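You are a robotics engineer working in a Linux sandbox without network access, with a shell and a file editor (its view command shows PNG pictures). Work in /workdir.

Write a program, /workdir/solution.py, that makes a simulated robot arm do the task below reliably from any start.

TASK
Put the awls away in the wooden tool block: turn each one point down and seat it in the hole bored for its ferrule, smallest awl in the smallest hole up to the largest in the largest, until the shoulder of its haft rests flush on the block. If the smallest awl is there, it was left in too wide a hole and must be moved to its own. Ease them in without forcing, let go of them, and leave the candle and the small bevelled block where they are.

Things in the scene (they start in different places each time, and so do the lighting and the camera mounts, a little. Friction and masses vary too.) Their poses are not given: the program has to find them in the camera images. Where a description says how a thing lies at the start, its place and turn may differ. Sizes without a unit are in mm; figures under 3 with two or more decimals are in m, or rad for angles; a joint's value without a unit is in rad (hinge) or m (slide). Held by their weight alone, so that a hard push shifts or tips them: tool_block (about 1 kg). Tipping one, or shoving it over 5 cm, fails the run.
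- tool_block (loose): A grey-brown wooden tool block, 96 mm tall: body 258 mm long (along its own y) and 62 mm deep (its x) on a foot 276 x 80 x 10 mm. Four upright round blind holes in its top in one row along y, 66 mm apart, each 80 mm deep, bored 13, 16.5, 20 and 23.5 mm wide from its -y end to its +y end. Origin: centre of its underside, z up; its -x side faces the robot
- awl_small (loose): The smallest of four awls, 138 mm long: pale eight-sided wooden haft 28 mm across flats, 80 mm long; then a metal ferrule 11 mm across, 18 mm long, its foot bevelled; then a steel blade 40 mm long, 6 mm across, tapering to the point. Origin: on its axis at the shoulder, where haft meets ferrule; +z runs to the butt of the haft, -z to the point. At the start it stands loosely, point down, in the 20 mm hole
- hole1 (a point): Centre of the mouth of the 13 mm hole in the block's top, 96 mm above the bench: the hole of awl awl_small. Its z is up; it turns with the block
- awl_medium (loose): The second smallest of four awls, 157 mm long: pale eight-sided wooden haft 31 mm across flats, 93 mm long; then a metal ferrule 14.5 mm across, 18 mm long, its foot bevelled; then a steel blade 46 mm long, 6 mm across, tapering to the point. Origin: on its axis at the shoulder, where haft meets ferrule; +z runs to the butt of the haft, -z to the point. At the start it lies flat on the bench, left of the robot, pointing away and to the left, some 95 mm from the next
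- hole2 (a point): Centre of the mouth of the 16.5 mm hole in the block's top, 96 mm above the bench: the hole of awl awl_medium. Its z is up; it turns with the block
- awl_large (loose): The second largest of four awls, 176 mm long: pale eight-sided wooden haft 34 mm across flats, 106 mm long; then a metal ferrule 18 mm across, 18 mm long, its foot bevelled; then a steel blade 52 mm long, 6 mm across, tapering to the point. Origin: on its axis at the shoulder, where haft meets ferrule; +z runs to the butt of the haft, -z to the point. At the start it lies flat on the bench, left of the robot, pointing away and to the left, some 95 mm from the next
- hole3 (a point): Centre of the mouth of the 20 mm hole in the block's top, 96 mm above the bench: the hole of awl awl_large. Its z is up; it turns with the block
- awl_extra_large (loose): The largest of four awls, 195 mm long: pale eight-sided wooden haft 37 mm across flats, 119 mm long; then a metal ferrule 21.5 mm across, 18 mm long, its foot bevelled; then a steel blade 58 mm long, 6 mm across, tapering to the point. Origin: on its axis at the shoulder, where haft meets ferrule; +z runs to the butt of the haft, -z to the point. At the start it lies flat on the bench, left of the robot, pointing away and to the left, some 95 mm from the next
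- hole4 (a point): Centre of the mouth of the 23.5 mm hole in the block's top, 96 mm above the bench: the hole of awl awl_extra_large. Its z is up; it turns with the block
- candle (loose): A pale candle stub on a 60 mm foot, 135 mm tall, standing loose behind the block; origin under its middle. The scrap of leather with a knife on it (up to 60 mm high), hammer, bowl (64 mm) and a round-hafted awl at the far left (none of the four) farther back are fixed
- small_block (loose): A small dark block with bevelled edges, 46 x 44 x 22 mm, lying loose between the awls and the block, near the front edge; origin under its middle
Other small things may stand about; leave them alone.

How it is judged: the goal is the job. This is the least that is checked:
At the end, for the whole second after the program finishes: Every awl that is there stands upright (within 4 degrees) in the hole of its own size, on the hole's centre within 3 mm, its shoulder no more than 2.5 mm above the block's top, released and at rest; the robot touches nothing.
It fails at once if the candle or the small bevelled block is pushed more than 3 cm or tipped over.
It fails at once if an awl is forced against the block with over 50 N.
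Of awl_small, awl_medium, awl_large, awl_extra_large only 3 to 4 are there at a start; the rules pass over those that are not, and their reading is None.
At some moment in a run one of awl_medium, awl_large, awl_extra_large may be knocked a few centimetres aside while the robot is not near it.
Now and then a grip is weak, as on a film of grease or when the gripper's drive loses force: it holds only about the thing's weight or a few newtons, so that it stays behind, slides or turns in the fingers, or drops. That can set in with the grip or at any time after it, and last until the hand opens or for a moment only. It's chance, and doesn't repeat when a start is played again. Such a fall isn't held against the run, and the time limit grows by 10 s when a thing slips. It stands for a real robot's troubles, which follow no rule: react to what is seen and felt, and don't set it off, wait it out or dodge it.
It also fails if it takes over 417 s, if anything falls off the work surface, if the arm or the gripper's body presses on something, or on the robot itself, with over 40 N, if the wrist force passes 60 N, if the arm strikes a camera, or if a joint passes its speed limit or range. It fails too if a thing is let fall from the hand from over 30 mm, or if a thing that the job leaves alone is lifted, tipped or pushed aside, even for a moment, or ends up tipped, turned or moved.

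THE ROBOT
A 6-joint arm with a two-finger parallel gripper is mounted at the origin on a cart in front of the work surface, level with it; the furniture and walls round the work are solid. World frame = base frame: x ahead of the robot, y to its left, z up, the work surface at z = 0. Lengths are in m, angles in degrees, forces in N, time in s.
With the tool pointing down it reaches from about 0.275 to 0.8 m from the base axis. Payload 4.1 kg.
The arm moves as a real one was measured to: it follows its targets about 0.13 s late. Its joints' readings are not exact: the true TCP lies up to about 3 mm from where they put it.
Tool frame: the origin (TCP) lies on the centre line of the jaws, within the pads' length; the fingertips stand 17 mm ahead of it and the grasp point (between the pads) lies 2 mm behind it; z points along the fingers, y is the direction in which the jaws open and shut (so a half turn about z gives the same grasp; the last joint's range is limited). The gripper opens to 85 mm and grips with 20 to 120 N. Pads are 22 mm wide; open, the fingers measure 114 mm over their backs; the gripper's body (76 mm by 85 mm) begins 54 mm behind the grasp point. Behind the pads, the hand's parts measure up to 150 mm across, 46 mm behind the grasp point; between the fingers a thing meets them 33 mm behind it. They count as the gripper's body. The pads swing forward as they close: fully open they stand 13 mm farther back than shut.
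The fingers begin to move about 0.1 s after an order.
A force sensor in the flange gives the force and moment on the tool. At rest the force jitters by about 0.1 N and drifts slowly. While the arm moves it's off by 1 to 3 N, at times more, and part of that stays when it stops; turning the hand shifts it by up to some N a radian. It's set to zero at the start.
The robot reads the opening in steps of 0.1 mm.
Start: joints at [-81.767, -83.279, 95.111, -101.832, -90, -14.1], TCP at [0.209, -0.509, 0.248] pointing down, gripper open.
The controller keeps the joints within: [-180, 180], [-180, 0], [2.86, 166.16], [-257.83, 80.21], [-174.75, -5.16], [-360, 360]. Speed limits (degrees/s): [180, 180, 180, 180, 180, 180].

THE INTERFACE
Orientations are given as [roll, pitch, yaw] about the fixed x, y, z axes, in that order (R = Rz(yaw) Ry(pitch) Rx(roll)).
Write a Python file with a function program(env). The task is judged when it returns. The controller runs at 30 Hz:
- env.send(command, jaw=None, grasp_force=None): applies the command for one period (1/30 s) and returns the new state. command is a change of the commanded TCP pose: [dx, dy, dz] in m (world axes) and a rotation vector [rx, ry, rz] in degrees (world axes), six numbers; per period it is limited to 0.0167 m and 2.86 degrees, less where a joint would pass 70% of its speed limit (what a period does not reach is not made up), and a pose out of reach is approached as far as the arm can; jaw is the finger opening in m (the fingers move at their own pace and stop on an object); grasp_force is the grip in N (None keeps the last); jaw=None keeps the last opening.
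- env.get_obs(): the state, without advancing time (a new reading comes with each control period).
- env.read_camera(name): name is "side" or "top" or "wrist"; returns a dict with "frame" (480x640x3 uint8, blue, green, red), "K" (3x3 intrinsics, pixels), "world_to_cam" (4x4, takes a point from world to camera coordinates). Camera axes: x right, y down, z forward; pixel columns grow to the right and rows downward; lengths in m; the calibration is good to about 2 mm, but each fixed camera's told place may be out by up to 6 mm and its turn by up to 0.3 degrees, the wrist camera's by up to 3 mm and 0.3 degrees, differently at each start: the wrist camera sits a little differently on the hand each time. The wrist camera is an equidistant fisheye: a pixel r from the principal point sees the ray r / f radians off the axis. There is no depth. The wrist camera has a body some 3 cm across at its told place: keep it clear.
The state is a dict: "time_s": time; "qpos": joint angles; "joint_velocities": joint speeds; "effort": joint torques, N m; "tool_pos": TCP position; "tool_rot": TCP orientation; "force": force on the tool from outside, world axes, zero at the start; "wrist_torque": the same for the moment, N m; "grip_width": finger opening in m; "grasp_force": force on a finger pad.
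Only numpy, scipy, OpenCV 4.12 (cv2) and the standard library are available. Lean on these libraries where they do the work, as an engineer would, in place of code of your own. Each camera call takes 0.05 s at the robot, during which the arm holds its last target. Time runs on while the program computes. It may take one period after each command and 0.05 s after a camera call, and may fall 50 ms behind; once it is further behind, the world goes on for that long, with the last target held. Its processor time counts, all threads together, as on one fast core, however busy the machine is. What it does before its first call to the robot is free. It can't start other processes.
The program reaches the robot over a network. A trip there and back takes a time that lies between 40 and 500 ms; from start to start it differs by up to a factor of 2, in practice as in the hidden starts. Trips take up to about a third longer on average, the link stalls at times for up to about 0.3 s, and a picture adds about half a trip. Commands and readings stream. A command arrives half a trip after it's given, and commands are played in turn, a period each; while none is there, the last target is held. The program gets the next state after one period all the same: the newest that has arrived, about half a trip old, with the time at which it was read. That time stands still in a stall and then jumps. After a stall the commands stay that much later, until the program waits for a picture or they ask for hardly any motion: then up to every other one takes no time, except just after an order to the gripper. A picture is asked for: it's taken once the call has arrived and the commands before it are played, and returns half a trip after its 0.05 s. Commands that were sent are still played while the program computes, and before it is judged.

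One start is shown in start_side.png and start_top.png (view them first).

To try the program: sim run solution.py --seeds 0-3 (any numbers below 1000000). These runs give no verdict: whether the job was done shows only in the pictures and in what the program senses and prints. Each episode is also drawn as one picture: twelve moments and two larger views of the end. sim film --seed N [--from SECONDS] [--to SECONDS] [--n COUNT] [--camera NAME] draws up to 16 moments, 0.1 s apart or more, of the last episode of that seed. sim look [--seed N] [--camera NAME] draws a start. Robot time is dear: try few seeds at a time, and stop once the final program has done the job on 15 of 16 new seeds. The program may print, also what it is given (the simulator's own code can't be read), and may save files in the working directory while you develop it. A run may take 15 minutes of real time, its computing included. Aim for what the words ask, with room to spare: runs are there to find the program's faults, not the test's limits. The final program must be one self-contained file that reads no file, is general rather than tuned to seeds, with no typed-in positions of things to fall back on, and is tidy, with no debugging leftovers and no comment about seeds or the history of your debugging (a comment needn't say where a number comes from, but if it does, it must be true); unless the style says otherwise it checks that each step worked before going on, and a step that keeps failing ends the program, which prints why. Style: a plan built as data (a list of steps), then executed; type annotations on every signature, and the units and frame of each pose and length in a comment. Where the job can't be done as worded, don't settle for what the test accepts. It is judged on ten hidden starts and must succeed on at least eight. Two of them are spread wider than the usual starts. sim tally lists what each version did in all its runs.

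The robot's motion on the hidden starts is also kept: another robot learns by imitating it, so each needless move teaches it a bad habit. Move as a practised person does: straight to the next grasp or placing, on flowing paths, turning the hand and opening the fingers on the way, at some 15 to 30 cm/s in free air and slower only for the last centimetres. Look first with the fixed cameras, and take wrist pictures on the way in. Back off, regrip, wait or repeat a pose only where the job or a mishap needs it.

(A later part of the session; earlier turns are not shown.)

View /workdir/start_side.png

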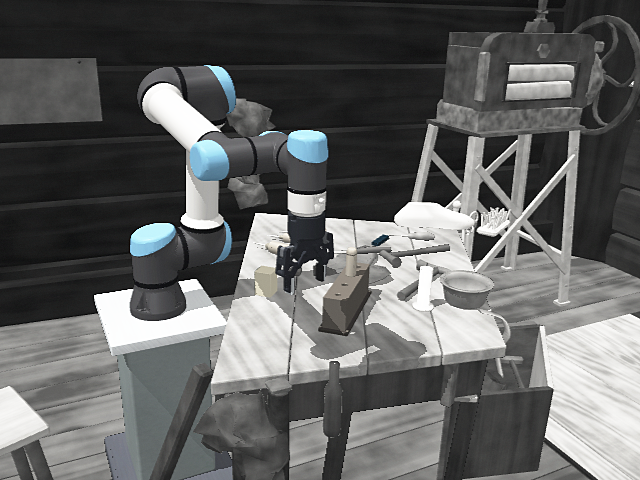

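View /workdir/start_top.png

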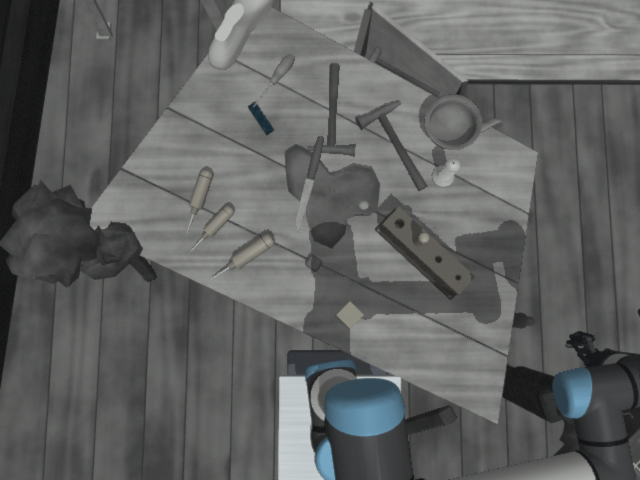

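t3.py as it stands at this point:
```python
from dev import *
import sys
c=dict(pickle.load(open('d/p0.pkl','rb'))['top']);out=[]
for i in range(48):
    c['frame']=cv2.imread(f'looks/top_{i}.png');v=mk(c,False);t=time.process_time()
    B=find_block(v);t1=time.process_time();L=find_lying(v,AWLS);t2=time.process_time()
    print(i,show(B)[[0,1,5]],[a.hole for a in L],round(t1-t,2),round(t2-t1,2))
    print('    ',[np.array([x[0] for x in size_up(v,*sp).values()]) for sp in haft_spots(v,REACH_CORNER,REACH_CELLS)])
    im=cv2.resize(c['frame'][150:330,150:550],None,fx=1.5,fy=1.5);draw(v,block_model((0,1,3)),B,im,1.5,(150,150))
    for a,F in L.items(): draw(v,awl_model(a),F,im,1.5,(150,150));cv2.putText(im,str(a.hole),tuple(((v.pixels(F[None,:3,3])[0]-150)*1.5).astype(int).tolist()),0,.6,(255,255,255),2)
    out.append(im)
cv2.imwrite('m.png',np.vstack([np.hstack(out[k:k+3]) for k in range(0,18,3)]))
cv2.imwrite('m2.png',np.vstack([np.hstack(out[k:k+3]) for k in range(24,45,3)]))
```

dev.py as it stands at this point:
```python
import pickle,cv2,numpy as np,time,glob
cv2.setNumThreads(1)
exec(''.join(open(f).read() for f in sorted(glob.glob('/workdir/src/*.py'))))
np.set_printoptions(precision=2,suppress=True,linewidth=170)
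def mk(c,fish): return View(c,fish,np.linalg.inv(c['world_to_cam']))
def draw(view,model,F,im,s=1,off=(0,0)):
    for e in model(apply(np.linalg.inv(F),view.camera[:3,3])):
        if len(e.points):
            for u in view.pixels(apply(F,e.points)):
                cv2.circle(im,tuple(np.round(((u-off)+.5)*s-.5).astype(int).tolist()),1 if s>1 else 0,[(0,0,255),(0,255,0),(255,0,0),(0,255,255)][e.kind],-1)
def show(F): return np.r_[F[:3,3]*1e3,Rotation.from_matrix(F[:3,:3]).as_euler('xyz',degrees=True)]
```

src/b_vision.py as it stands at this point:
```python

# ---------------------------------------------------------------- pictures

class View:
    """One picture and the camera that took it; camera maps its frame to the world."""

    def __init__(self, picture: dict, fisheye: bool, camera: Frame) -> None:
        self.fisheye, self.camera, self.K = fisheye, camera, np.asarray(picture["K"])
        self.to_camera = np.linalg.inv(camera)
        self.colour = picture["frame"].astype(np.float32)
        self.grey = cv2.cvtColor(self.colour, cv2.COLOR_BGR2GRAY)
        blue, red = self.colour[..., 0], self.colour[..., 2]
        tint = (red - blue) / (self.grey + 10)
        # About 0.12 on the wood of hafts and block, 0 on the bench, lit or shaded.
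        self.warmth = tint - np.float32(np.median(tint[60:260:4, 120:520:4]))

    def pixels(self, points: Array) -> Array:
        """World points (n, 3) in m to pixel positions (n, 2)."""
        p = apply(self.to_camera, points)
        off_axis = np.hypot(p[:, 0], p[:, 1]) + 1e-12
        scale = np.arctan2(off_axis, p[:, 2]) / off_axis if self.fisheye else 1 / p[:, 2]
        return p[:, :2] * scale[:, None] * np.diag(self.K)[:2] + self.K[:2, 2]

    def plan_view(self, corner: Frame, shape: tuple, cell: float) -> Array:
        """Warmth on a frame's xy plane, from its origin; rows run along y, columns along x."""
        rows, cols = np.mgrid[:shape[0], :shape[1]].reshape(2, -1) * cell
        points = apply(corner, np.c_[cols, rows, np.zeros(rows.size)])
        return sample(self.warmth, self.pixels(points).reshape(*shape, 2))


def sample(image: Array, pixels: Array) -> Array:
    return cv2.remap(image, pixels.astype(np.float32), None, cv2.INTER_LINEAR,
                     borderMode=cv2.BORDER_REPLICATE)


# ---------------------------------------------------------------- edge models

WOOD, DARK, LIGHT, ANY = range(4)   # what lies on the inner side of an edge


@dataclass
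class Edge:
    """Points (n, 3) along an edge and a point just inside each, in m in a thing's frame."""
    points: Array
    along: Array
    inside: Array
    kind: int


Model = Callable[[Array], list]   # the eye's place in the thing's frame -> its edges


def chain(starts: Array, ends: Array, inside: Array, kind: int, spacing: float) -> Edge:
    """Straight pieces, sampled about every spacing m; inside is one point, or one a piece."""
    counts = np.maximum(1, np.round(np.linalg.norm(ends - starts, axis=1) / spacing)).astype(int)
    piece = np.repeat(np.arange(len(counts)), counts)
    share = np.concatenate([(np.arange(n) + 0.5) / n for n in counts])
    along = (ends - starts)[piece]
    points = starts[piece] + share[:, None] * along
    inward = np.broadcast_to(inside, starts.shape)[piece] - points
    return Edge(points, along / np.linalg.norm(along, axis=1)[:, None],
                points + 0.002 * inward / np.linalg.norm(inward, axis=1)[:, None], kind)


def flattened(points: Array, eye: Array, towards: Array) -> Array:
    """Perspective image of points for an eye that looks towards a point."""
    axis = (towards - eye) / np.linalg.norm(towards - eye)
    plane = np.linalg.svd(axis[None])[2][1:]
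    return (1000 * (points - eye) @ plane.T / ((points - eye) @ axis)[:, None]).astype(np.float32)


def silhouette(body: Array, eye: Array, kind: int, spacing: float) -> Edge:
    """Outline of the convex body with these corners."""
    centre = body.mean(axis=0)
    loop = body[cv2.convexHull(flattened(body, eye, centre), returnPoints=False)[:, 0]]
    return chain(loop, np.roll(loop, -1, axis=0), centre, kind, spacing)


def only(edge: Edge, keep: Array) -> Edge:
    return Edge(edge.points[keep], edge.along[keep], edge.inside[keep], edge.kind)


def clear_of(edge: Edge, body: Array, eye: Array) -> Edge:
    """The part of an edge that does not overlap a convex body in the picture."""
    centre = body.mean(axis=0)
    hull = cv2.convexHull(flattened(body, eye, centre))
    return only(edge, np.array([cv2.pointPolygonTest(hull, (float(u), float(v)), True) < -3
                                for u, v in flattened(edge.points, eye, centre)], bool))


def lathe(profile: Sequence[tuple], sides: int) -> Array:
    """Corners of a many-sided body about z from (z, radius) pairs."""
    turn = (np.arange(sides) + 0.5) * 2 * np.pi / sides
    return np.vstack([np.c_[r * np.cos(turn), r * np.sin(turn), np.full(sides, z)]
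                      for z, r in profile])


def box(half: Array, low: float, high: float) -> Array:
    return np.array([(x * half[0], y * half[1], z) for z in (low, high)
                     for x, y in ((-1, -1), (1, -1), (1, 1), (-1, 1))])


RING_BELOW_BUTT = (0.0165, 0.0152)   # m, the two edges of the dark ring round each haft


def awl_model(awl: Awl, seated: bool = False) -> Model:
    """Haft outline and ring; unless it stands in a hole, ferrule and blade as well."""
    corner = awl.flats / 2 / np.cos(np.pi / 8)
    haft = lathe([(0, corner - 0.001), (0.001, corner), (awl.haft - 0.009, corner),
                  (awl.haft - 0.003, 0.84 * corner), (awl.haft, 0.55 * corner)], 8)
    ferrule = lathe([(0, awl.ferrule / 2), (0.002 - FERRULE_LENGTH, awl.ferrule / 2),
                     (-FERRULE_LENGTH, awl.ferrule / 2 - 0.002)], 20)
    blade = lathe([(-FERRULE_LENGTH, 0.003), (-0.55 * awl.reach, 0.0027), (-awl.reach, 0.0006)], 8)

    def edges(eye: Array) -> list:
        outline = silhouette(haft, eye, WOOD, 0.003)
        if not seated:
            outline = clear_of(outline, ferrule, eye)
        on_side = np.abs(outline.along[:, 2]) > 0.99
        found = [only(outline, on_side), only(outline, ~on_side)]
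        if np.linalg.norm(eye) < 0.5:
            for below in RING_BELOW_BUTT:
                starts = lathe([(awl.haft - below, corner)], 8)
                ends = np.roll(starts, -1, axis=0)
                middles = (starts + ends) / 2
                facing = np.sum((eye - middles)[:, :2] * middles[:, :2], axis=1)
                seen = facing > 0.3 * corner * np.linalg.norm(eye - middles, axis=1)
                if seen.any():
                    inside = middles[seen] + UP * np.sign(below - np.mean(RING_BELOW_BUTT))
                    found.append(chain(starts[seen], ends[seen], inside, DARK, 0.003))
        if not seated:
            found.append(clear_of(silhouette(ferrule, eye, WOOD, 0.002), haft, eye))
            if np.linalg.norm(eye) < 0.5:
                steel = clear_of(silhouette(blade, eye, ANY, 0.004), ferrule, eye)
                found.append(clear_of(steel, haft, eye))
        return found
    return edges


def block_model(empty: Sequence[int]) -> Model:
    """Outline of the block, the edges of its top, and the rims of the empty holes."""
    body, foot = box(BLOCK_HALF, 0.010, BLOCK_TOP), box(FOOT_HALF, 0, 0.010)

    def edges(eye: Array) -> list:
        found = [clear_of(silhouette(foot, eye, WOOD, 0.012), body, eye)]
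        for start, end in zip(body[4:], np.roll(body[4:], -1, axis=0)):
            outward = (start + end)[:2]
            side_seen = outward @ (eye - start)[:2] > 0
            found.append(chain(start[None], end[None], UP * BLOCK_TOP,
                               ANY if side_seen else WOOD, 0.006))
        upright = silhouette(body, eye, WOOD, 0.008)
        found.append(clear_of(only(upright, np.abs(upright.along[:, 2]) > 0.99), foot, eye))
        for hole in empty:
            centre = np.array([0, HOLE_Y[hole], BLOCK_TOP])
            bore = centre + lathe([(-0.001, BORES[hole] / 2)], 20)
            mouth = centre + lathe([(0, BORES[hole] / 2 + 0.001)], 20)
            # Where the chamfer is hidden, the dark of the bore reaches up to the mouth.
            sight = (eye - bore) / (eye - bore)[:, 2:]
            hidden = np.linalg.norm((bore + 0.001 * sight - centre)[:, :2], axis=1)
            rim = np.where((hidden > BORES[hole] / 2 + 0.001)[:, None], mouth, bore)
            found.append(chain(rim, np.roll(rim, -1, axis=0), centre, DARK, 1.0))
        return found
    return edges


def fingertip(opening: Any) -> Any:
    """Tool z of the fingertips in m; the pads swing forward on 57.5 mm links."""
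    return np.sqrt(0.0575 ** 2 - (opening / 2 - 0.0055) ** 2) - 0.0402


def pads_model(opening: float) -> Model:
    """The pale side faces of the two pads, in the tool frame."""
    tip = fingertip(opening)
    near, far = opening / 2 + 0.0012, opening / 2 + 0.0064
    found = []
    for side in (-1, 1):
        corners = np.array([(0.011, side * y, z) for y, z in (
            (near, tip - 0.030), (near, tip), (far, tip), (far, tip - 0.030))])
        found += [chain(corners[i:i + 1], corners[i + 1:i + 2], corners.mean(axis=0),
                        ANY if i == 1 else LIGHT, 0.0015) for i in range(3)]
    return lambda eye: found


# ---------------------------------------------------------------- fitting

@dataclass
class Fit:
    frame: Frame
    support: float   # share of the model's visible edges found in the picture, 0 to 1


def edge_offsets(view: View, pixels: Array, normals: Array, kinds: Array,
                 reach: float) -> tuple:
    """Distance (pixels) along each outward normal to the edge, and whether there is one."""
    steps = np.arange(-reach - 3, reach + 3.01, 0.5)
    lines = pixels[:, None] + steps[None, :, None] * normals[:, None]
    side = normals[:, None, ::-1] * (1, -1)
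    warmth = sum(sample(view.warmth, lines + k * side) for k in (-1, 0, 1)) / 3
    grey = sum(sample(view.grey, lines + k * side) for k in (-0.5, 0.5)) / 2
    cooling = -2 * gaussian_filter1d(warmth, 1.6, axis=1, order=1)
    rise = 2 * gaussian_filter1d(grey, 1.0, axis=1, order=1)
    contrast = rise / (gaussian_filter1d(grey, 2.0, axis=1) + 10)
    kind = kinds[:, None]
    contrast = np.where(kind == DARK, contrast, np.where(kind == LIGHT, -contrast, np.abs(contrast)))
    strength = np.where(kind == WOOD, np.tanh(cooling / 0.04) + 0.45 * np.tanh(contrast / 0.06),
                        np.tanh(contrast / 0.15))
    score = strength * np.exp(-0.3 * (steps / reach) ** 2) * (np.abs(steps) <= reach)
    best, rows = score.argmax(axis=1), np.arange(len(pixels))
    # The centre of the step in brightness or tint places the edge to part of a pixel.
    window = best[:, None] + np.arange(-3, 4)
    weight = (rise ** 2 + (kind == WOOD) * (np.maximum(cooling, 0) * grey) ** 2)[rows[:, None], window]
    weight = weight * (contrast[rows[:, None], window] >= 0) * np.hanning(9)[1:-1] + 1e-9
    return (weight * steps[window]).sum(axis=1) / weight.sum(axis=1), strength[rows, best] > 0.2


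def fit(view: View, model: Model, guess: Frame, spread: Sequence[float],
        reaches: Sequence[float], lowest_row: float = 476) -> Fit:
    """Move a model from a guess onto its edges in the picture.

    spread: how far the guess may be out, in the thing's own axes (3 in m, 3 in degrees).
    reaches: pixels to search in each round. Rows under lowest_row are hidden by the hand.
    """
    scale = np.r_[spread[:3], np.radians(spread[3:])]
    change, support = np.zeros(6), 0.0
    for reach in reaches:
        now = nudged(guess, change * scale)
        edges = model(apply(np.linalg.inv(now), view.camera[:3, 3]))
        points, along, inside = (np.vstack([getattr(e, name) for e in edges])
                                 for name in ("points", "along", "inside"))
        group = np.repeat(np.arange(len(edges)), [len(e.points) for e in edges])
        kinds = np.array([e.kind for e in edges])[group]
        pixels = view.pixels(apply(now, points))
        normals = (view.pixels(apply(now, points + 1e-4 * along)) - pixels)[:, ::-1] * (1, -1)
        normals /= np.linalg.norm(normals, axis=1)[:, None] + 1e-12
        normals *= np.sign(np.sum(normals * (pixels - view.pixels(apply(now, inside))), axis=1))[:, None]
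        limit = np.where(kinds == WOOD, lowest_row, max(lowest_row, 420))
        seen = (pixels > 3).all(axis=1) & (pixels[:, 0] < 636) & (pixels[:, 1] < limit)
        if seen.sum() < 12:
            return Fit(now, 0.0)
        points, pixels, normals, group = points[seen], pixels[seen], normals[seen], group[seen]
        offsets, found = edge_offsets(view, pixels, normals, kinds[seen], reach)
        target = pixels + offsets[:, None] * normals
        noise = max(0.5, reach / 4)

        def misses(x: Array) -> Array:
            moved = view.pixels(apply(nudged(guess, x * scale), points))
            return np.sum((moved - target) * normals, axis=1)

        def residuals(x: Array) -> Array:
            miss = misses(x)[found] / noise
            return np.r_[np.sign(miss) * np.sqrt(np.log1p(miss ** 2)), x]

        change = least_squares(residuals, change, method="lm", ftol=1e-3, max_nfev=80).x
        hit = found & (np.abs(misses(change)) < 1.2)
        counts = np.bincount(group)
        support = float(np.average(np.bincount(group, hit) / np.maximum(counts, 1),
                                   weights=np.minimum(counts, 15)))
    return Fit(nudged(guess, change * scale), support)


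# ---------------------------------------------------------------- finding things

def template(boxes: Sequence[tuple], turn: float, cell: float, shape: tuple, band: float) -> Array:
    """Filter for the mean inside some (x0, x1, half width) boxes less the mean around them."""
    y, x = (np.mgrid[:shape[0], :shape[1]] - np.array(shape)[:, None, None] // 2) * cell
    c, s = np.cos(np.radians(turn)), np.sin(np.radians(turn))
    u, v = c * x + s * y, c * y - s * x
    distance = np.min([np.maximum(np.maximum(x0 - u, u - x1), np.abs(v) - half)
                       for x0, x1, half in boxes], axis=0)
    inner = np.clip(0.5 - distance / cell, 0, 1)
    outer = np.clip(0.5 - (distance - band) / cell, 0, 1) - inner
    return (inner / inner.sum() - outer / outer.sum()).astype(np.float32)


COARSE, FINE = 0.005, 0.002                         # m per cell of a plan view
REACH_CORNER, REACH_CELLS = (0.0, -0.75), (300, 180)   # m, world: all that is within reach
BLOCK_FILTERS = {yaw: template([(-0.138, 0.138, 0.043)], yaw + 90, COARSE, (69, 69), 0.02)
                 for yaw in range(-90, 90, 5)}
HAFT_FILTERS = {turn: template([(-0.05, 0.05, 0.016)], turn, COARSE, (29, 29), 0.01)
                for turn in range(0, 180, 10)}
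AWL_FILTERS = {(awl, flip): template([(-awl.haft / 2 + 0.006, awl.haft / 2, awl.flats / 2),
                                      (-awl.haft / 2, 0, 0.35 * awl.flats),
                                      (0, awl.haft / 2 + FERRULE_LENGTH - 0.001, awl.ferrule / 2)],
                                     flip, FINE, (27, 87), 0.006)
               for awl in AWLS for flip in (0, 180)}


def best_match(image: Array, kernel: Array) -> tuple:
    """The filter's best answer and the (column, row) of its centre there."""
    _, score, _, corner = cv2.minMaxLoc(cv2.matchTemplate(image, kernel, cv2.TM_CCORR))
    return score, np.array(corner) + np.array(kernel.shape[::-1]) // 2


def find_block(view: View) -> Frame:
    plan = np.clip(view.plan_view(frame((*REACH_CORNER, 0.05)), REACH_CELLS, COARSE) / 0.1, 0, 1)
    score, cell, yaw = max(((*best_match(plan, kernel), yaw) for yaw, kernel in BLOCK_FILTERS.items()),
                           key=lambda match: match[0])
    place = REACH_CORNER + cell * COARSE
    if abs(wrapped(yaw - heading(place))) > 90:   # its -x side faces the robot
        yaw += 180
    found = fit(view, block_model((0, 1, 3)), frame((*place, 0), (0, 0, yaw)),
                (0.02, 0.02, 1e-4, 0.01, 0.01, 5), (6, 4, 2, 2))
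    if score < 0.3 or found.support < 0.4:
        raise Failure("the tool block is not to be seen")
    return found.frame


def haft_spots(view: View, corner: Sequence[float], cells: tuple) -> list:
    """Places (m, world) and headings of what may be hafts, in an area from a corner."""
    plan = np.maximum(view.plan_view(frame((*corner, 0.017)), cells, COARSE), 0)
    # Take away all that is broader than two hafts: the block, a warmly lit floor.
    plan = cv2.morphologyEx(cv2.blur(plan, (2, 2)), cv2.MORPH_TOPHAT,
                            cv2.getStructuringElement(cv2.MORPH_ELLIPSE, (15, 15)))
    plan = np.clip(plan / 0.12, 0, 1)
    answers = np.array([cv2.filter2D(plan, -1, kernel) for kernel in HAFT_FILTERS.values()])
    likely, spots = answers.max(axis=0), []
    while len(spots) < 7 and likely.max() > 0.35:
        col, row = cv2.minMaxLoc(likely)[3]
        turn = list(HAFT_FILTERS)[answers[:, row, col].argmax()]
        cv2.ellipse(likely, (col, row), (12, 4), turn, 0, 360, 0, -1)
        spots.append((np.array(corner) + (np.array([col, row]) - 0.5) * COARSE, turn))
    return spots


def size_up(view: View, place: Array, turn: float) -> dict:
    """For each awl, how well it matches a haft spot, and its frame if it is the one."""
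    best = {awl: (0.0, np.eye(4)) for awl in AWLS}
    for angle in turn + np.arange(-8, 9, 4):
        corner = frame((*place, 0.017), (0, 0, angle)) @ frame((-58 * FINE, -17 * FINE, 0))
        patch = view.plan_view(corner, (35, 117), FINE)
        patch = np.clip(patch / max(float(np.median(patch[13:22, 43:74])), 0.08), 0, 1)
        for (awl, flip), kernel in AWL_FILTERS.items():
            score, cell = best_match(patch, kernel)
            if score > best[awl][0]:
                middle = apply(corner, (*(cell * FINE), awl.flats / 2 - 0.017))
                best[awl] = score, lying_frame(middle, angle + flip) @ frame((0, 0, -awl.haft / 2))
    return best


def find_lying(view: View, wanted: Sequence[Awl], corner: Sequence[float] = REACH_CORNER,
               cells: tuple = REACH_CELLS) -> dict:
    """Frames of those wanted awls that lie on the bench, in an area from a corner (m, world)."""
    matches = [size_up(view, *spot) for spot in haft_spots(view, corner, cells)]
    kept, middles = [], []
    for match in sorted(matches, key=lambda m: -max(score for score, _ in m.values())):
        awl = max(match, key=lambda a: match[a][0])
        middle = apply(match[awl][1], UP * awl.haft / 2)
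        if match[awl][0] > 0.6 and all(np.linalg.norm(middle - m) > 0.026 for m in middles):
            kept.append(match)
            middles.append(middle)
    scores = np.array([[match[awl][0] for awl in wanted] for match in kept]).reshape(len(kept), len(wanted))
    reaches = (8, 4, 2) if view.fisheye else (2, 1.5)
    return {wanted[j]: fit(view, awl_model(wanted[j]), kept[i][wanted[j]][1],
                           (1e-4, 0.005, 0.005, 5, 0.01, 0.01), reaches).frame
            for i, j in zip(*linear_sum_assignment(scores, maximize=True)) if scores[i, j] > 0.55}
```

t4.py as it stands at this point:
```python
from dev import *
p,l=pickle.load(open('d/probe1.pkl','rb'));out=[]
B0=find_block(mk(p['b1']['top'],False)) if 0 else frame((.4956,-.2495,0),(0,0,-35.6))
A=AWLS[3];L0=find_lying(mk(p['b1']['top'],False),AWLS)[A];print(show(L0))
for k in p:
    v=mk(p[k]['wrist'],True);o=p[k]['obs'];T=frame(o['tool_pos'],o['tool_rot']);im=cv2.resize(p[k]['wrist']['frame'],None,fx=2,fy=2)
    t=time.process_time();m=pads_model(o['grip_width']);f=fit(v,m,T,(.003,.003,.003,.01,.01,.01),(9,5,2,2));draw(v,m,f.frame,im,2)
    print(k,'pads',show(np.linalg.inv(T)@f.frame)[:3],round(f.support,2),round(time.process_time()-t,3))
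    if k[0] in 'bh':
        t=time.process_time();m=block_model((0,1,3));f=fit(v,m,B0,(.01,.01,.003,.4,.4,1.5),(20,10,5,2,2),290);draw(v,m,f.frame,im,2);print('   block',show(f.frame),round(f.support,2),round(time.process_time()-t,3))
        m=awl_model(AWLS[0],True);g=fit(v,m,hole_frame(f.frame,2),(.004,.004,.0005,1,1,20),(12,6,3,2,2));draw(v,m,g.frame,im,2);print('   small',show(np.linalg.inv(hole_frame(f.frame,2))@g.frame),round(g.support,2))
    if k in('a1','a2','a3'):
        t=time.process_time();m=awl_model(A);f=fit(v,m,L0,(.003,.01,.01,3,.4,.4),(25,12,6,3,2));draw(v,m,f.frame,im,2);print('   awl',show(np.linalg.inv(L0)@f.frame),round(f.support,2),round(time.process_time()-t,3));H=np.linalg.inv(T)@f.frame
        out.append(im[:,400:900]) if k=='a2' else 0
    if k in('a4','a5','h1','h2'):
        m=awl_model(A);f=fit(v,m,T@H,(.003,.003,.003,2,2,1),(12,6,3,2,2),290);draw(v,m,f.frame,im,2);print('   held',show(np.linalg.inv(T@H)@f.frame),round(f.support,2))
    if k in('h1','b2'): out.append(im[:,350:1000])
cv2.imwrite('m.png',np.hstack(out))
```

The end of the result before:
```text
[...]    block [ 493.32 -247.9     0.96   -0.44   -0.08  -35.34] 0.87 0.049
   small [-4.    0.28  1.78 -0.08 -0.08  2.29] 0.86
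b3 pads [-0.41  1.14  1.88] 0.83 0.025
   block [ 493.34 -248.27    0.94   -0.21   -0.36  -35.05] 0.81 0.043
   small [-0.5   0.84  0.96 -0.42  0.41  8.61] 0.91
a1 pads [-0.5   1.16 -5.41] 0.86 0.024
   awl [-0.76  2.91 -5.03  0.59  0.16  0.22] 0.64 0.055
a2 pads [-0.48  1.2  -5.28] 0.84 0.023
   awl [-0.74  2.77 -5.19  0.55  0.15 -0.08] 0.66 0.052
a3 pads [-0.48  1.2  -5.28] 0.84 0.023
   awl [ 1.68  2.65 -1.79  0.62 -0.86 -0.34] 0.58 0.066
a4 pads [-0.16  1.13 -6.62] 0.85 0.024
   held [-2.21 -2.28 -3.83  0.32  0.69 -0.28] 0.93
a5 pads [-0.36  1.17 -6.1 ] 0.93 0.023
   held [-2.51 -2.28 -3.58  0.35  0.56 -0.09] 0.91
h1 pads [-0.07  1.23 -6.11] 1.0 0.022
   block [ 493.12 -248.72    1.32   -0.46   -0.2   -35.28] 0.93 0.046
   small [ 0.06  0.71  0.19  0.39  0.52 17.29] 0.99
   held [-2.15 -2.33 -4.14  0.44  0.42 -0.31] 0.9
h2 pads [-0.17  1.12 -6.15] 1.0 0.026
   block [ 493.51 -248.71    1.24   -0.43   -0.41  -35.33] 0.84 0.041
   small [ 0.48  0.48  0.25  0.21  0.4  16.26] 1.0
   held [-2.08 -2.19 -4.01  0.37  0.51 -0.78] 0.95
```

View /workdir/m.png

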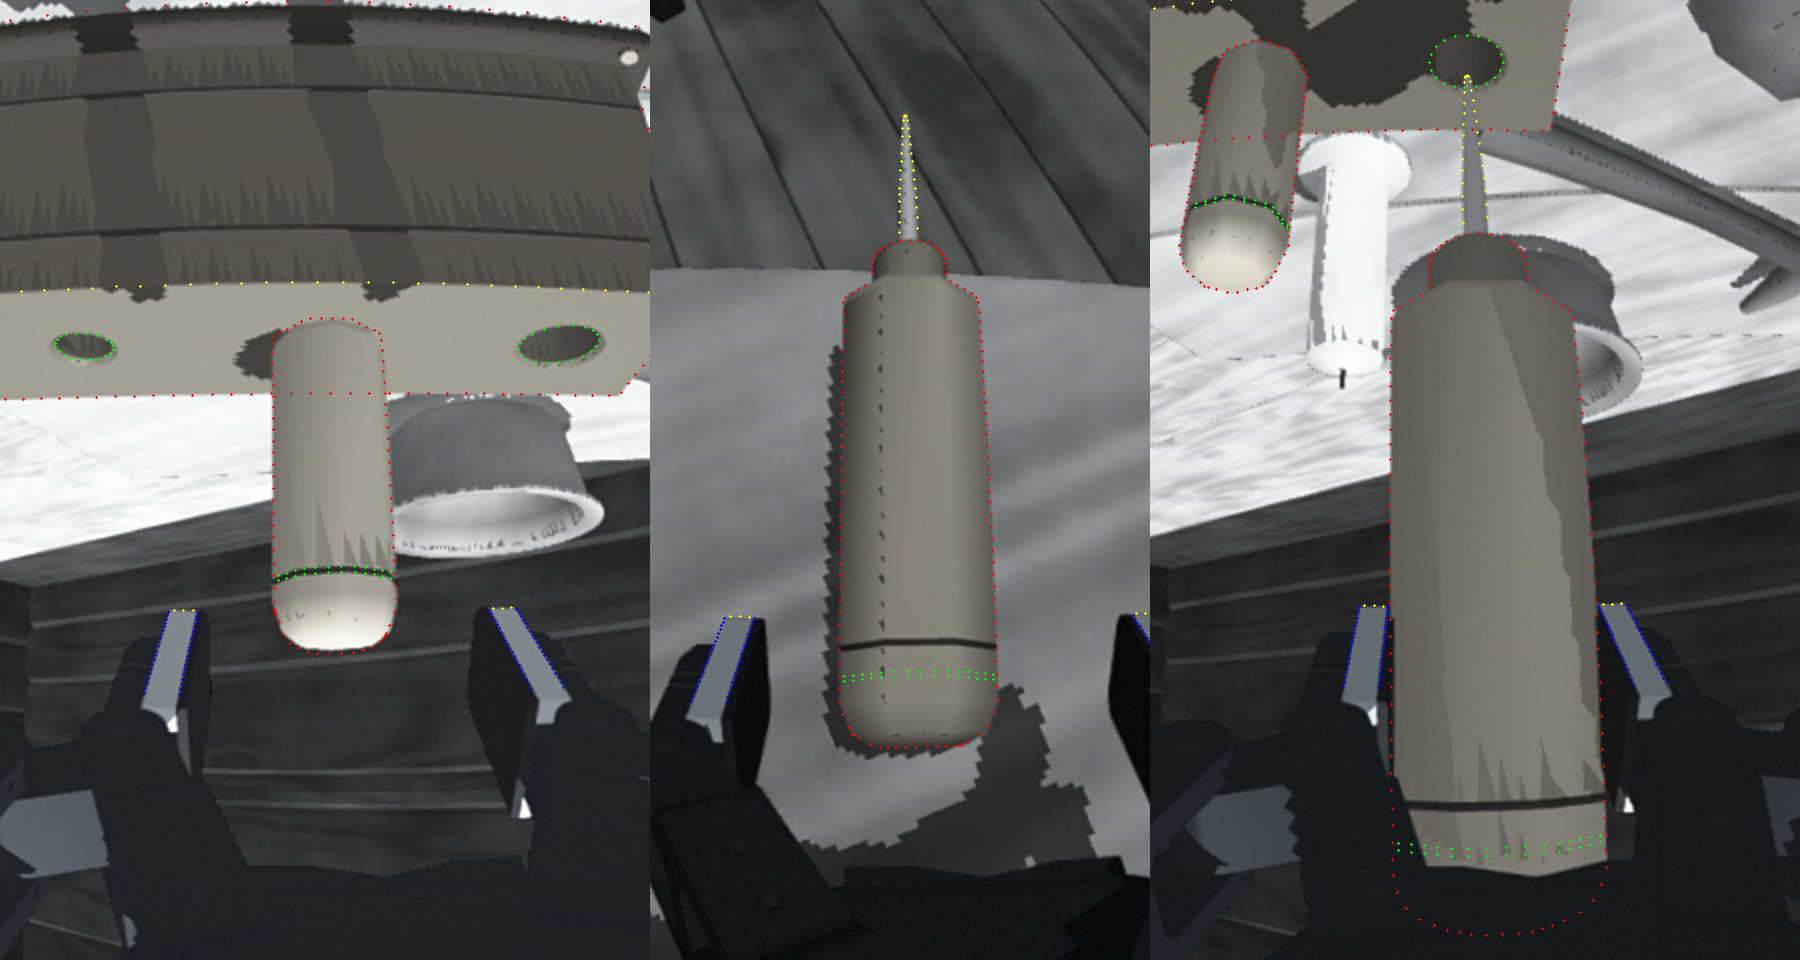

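```bash
cd /workdir; python3 - <<'E'
s=open('src/b_vision.py').read()
s=s.replace('''RING_BELOW_BUTT = (0.0165, 0.0152)   # m, the two edges of the dark ring round each haft
''','''RING_PLACE, RING_HALF = 0.8, 0.0007   # the dark ring: share of the haft's length; half width, m
''').replace("for below in RING_BELOW_BUTT:","for side in (-1, 1):").replace("[(awl.haft - below, corner)]","[(RING_PLACE * awl.haft + side * RING_HALF, corner + 0.0002)]").replace("+ UP * np.sign(below - np.mean(RING_BELOW_BUTT))","- side * UP")
s=s.replace("near, far = opening / 2 + 0.0012, opening / 2 + 0.0064","near, far = opening / 2 + PAD_FACE[0], opening / 2 + PAD_FACE[1]").replace("def pads_model","PAD_FACE = (0.0012, 0.0064)   # m outside the gripping surface: a pad's pale side face\n\n\ndef pads_model")
s=s.replace("template([(-0.05, 0.05, 0.016)], turn, COARSE, (29, 29), 0.01)","template([(-0.056, 0.056, 0.018)], turn, COARSE, (33, 33), 0.015)").replace("likely.max() > 0.35","likely.max() > 0.3")
s=s.replace("""[(-awl.haft / 2 + 0.006, awl.haft / 2, awl.flats / 2),
                                      (-awl.haft / 2, 0, 0.35 * awl.flats),
                                      (0, awl.haft / 2 + FERRULE_LENGTH - 0.001, awl.ferrule / 2)]""","""[(0.005 - awl.haft / 2, awl.haft / 2, awl.flats / 2 + 0.0005),
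                                      (-0.001 - awl.haft / 2, 0, 0.38 * awl.flats),
                                      (0, awl.haft / 2 + FERRULE_LENGTH + 0.001, awl.ferrule / 2 + 0.0005)]""")
open('src/b_vision.py','w').write(s)
E
python3 t3.py | paste - - | cut -c1-200; python3 t4.py | grep -v pads
cat > t5.py <<'E'
from dev import *
import dev
p,l=pickle.load(open('d/probe1.pkl','rb'))
for pf in [(.0012,.0064),(.0016,.0068),(.002,.0072),(.0024,.0077)]:
  dev.PAD_FACE=pf;r=[]
  for k in ('b2','a1','a2','h1'):
    v=mk(p[k]['wrist'],True);o=p[k]['obs'];T=frame(o['tool_pos'],o['tool_rot'])
    f=fit(v,pads_model(o['grip_width']),T@frame((0,.001,-.005)),(.003,.003,.01,.01,.01,.01),(6,3,2,2));r.append(show(np.linalg.inv(T)@f.frame)[:3])
  print(pf,r)
E
python3 t5.py
```

```text
0 [ 495.61 -249.54  -35.61] [3, 2] 0.05 0.14	     [array([0.47, 0.54, 0.74, 0.75]), array([0.43, 0.46, 0.56, 0.76])]
1 [ 430.6  -203.76  -23.97] [2, 3] 0.07 0.13	     [array([0.49, 0.59, 0.77, 0.73]), array([0.43, 0.45, 0.53, 0.74])]
2 [ 549.25 -319.22  -40.64] [2, 3, 1] 0.05 0.18	     [array([0.51, 0.61, 0.78, 0.72]), array([0.44, 0.46, 0.58, 0.77]), array([0.62, 0.76, 0.69, 0.59])]
3 [ 527.27 -271.38  -37.84] [3, 2, 1] 0.06 0.16	     [array([0.42, 0.46, 0.57, 0.77]), array([0.48, 0.59, 0.77, 0.73]), array([0.55, 0.75, 0.71, 0.62])]
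4 [ 485.76 -276.27  -50.3 ] [3, 2] 0.06 0.13	     [array([0.46, 0.54, 0.72, 0.7 ]), array([0.44, 0.46, 0.54, 0.72])]
5 [ 476.9  -287.23  -35.78] [3, 2] 0.05 0.14	     [array([0.44, 0.54, 0.66, 0.81]), array([0.5 , 0.6 , 0.76, 0.7 ])]
6 [ 480.09 -265.85  -50.85] [3, 1, 2] 0.06 0.16	     [array([0.47, 0.56, 0.73, 0.69]), array([0.43, 0.49, 0.59, 0.76]), array([0.59, 0.75, 0.68, 0.58])]
7 [ 574.63 -332.03  -56.71] [1, 2] 0.07 0.13	     [array([0.48, 0.59, 0.76, 0.74]), array([0.57, 0.77, 0.74, 0.64])]
8 [ 414.73 -130.64  -16.91] [3, 1] 0.08 0.16	     [array([0.44, 0.5 , 0.62, 0.76]), array([0.59, 0.74, 0.68, 0.59])]
9 [ 478.65 -242.47  -49.3 ] [2, 1, 3] 0.08 0.21	     [array([0.49, 0.61, 0.77, 0.72]), array([0.43, 0.47, 0.57, 0.76]), array([0.63, 0.76, 0.69, 0.58])]
10 [ 530.38 -232.82  -45.5 ] [3, 1, 2] 0.08 0.2	     [array([0.42, 0.48, 0.58, 0.74]), array([0.45, 0.55, 0.7 , 0.66]), array([0.58, 0.71, 0.65, 0.56])]
11 [ 444.21 -242.48  -43.27] [2, 1, 3] 0.06 0.19	     [array([0.48, 0.6 , 0.78, 0.74]), array([0.43, 0.45, 0.53, 0.73]), array([0.57, 0.75, 0.71, 0.62]), array([0.41, 0.34, 0.3 , 0.27]), array([0.4 , 
12 [ 465.89 -192.81  -50.91] [3, 2, 1] 0.08 0.19	     [array([0.53, 0.65, 0.81, 0.73]), array([0.44, 0.47, 0.61, 0.81]), array([0.58, 0.78, 0.72, 0.62])]
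13 [ 560.65 -247.76  -47.49] [2, 1, 3] 0.07 0.19	     [array([0.5 , 0.59, 0.75, 0.7 ]), array([0.4 , 0.43, 0.5 , 0.7 ]), array([0.54, 0.71, 0.67, 0.58])]
14 [ 448.05 -190.44  -17.88] [1, 2, 3] 0.08 0.19	     [array([0.45, 0.56, 0.76, 0.75]), array([0.6 , 0.77, 0.72, 0.61]), array([0.42, 0.44, 0.53, 0.74])]
15 [ 538.18 -258.94  -47.16] [3, 2] 0.08 0.15	     [array([0.44, 0.49, 0.58, 0.75]), array([0.47, 0.55, 0.71, 0.68])]
16 [ 502.77 -307.73  -40.04] [3, 2, 1] 0.07 0.17	     [array([0.45, 0.49, 0.6 , 0.79]), array([0.5 , 0.62, 0.78, 0.72]), array([0.58, 0.75, 0.7 , 0.6 ])]
17 [ 558.93 -260.97  -43.14] [1, 2, 3] 0.07 0.19	     [array([0.48, 0.57, 0.72, 0.68]), array([0.44, 0.48, 0.54, 0.7 ]), array([0.6 , 0.73, 0.66, 0.56])]
18 [ 444.99 -321.26  -47.6 ] [2, 1, 3] 0.08 0.18	     [array([0.43, 0.46, 0.57, 0.75]), array([0.49, 0.61, 0.78, 0.72]), array([0.61, 0.76, 0.69, 0.6 ])]
19 [ 528.38 -236.98  -46.26] [3, 1, 2] 0.07 0.18	     [array([0.41, 0.47, 0.58, 0.74]), array([0.46, 0.56, 0.71, 0.65]), array([0.6 , 0.72, 0.64, 0.54])]
20 [ 449.81 -187.38  -48.5 ] [2, 3, 1] 0.09 0.22	     [array([0.43, 0.47, 0.56, 0.76]), array([0.47, 0.58, 0.77, 0.74]), array([0.63, 0.75, 0.68, 0.58])]
21 [ 458.13 -299.36  -46.58] [3, 2] 0.08 0.17	     [array([0.44, 0.51, 0.62, 0.77]), array([0.49, 0.58, 0.72, 0.66])]
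22 [ 385.88 -252.17  -40.94] [3, 2, 1] 0.08 0.22	     [array([0.5 , 0.62, 0.78, 0.71]), array([0.42, 0.46, 0.58, 0.79]), array([0.64, 0.76, 0.67, 0.57])]
23 [ 534.54 -232.13  -48.45] [2, 1, 3] 0.09 0.21	     [array([0.5 , 0.6 , 0.77, 0.72]), array([0.44, 0.46, 0.51, 0.72]), array([0.56, 0.74, 0.69, 0.59])]
24 [ 448.88 -197.33  -50.86] [3, 2, 1] 0.08 0.22	     [array([0.5 , 0.6 , 0.77, 0.73]), array([0.56, 0.76, 0.72, 0.63]), array([0.45, 0.5 , 0.62, 0.8 ])]
25 [ 530.85 -345.93  -68.99] [2, 1, 3] 0.07 0.18	     [array([0.49, 0.56, 0.71, 0.68]), array([0.44, 0.47, 0.51, 0.69]), array([0.55, 0.7 , 0.65, 0.56])]
26 [ 429.78 -302.89  -56.2 ] [2, 1] 0.07 0.14	     [array([0.47, 0.56, 0.75, 0.71]), array([0.56, 0.74, 0.69, 0.6 ])]
27 [ 540.76 -243.89  -44.34] [3, 2, 1] 0.07 0.18	     [array([0.42, 0.47, 0.59, 0.76]), array([0.46, 0.56, 0.76, 0.73]), array([0.61, 0.75, 0.68, 0.58])]
28 [ 539.06 -231.48  -34.03] [2, 3] 0.05 0.13	     [array([0.47, 0.58, 0.78, 0.74]), array([0.42, 0.43, 0.51, 0.72])]
29 [ 426.35 -219.86  -44.12] [3, 2] 0.05 0.12	     [array([0.46, 0.56, 0.75, 0.73]), array([0.43, 0.49, 0.62, 0.81])]
30 [ 527.58 -264.46  -39.25] [2, 1] 0.05 0.11	     [array([0.53, 0.64, 0.79, 0.71]), array([0.59, 0.74, 0.68, 0.58])]
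31 [ 556.18 -313.43  -65.06] [3, 1, 2] 0.07 0.16	     [array([0.47, 0.57, 0.77, 0.74]), array([0.43, 0.47, 0.59, 0.79]), array([0.62, 0.78, 0.71, 0.6 ])]
32 [ 491.01 -256.42  -23.91] [2, 3] 0.07 0.13	     [array([0.48, 0.6 , 0.8 , 0.75]), array([0.43, 0.47, 0.58, 0.78])]
33 [ 430.23 -292.49  -63.59] [3, 2] 0.06 0.12	     [array([0.46, 0.59, 0.78, 0.74]), array([0.44, 0.46, 0.57, 0.79])]
34 [ 533.93 -245.52  -35.87] [2, 1] 0.07 0.12	     [array([0.5 , 0.57, 0.71, 0.66]), array([0.57, 0.71, 0.65, 0.55])]
35 [ 434.72 -182.12  -34.69] [1, 3, 2] 0.07 0.17	     [array([0.46, 0.52, 0.68, 0.65]), array([0.42, 0.48, 0.56, 0.71]), array([0.6 , 0.71, 0.64, 0.53])]
36 [ 485.24 -347.6   -63.59] [1, 3, 2] 0.05 0.14	     [array([0.43, 0.48, 0.59, 0.75]), array([0.63, 0.76, 0.67, 0.57]), array([0.51, 0.6 , 0.75, 0.69])]
37 [ 406.61 -313.61  -66.34] [3, 1] 0.05 0.11	     [array([0.42, 0.46, 0.57, 0.78]), array([0.58, 0.75, 0.69, 0.6 ])]
38 [ 478.53 -276.18  -21.45] [3, 2] 0.07 0.15	     [array([0.45, 0.52, 0.61, 0.77]), array([0.48, 0.58, 0.75, 0.71])]
39 [ 444.5  -212.64  -22.51] [3, 2, 1] 0.08 0.18	     [array([0.44, 0.51, 0.63, 0.8 ]), array([0.51, 0.62, 0.78, 0.72]), array([0.59, 0.76, 0.7 , 0.6 ])]
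40 [ 527.98 -277.83  -44.96] [3, 1, 2] 0.07 0.14	     [array([0.46, 0.54, 0.73, 0.72]), array([0.42, 0.47, 0.56, 0.74]), array([0.58, 0.73, 0.68, 0.59])]
41 [ 489.68 -269.52  -22.46] [2, 1, 3] 0.05 0.13	     [array([0.51, 0.61, 0.77, 0.71]), array([0.42, 0.45, 0.52, 0.73]), array([0.59, 0.73, 0.67, 0.57])]
42 [ 395.53 -183.54  -29.83] [3, 1] 0.05 0.11	     [array([0.44, 0.46, 0.54, 0.69]), array([0.55, 0.63, 0.56, 0.48])]
43 [ 548.01 -318.48  -40.62] [3, 2, 1] 0.07 0.14	     [array([0.44, 0.52, 0.63, 0.79]), array([0.54, 0.65, 0.79, 0.7 ]), array([0.59, 0.75, 0.69, 0.59])]
44 [ 426.52 -178.24  -33.59] [1, 3] 0.05 0.11	     [array([0.43, 0.47, 0.55, 0.75]), array([0.6 , 0.76, 0.7 , 0.6 ])]
45 [ 519.78 -250.65  -33.77] [3, 1, 2] 0.05 0.18	     [array([0.46, 0.53, 0.72, 0.7 ]), array([0.43, 0.46, 0.54, 0.73]), array([0.56, 0.72, 0.68, 0.59]), array([0.4 , 0.34, 0.3 , 0.27])]
46 [ 450.55 -345.13  -62.92] [3, 2, 1] 0.06 0.17	     [array([0.44, 0.5 , 0.62, 0.8 ]), array([0.49, 0.61, 0.8 , 0.75]), array([0.57, 0.75, 0.7 , 0.61])]
47 [ 552.34 -265.29  -44.9 ] [3, 2, 1] 0.08 0.22	     [array([0.45, 0.53, 0.65, 0.82]), array([0.45, 0.55, 0.76, 0.75]), array([0.55, 0.74, 0.71, 0.63])]
[ 390.52  301.21   18.5   -94.33  -90.   -107.8 ]
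   block [ 493.17 -248.29    0.74   -0.41   -0.08  -35.28] 0.97 0.032
   small [-0.55  0.82  0.17  0.29  1.36 14.91] 0.91
   block [ 493.32 -247.9     0.96   -0.44   -0.08  -35.34] 0.87 0.032
   small [-4.15  0.46  1.83  0.1   0.31  2.28] 0.87
   block [ 493.34 -248.27    0.94   -0.21   -0.36  -35.05] 0.81 0.056
   small [-0.38  0.81  0.68 -0.41  0.85  8.47] 0.91
   awl [-0.79  2.89 -5.07  0.62 -0.43  0.18] 0.96 0.049
   awl [-0.3   2.75 -4.98  0.61 -0.45 -0.03] 0.96 0.051
   awl [-0.03  2.56 -4.9   0.62 -0.22 -0.11] 0.94 0.051
   held [-0.13 -2.14 -0.69  0.33  0.07 -0.82] 0.96
   held [-0.79 -2.21 -0.64  0.39 -0.11  0.04] 0.95
   block [ 493.12 -248.72    1.32   -0.46   -0.2   -35.28] 0.93 0.043
   small [ 0.2   0.66 -0.07  0.6   0.84 17.07] 1.0
   held [ 0.05 -2.19 -0.91  0.42 -0.19 -0.96] 0.93
   block [ 493.51 -248.71    1.24   -0.43   -0.41  -35.33] 0.84 0.041
   small [ 0.57  0.46 -0.02  0.45  0.73 15.8 ] 1.0
   held [ 0.03 -2.07 -0.82  0.39 -0.14 -1.14] 0.94
(0.0012, 0.0064) [array([-0.42,  1.16, -5.8 ]), array([-0.49,  1.17, -5.36]), array([-0.46,  1.2 , -5.41]), array([-0.06,  1.23, -6.23])]
(0.0016, 0.0068) [array([-1.27,  1.31, -3.97]), array([-1.18,  1.29, -3.95]), array([-1.16,  1.33, -3.94]), array([-1.17,  1.42, -3.8 ])]
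(0.002, 0.0072) [array([-2.14,  1.46, -2.12]), array([-1.88,  1.41, -2.46]), array([-1.85,  1.45, -2.49]), array([-2.3 ,  1.61, -1.34])]
(0.0024, 0.0077) [array([-3.11,  1.62, -0.03]), array([-2.65,  1.54, -0.97]), array([-2.61,  1.58, -1.  ]), array([-3.58,  1.83,  1.45])]
```

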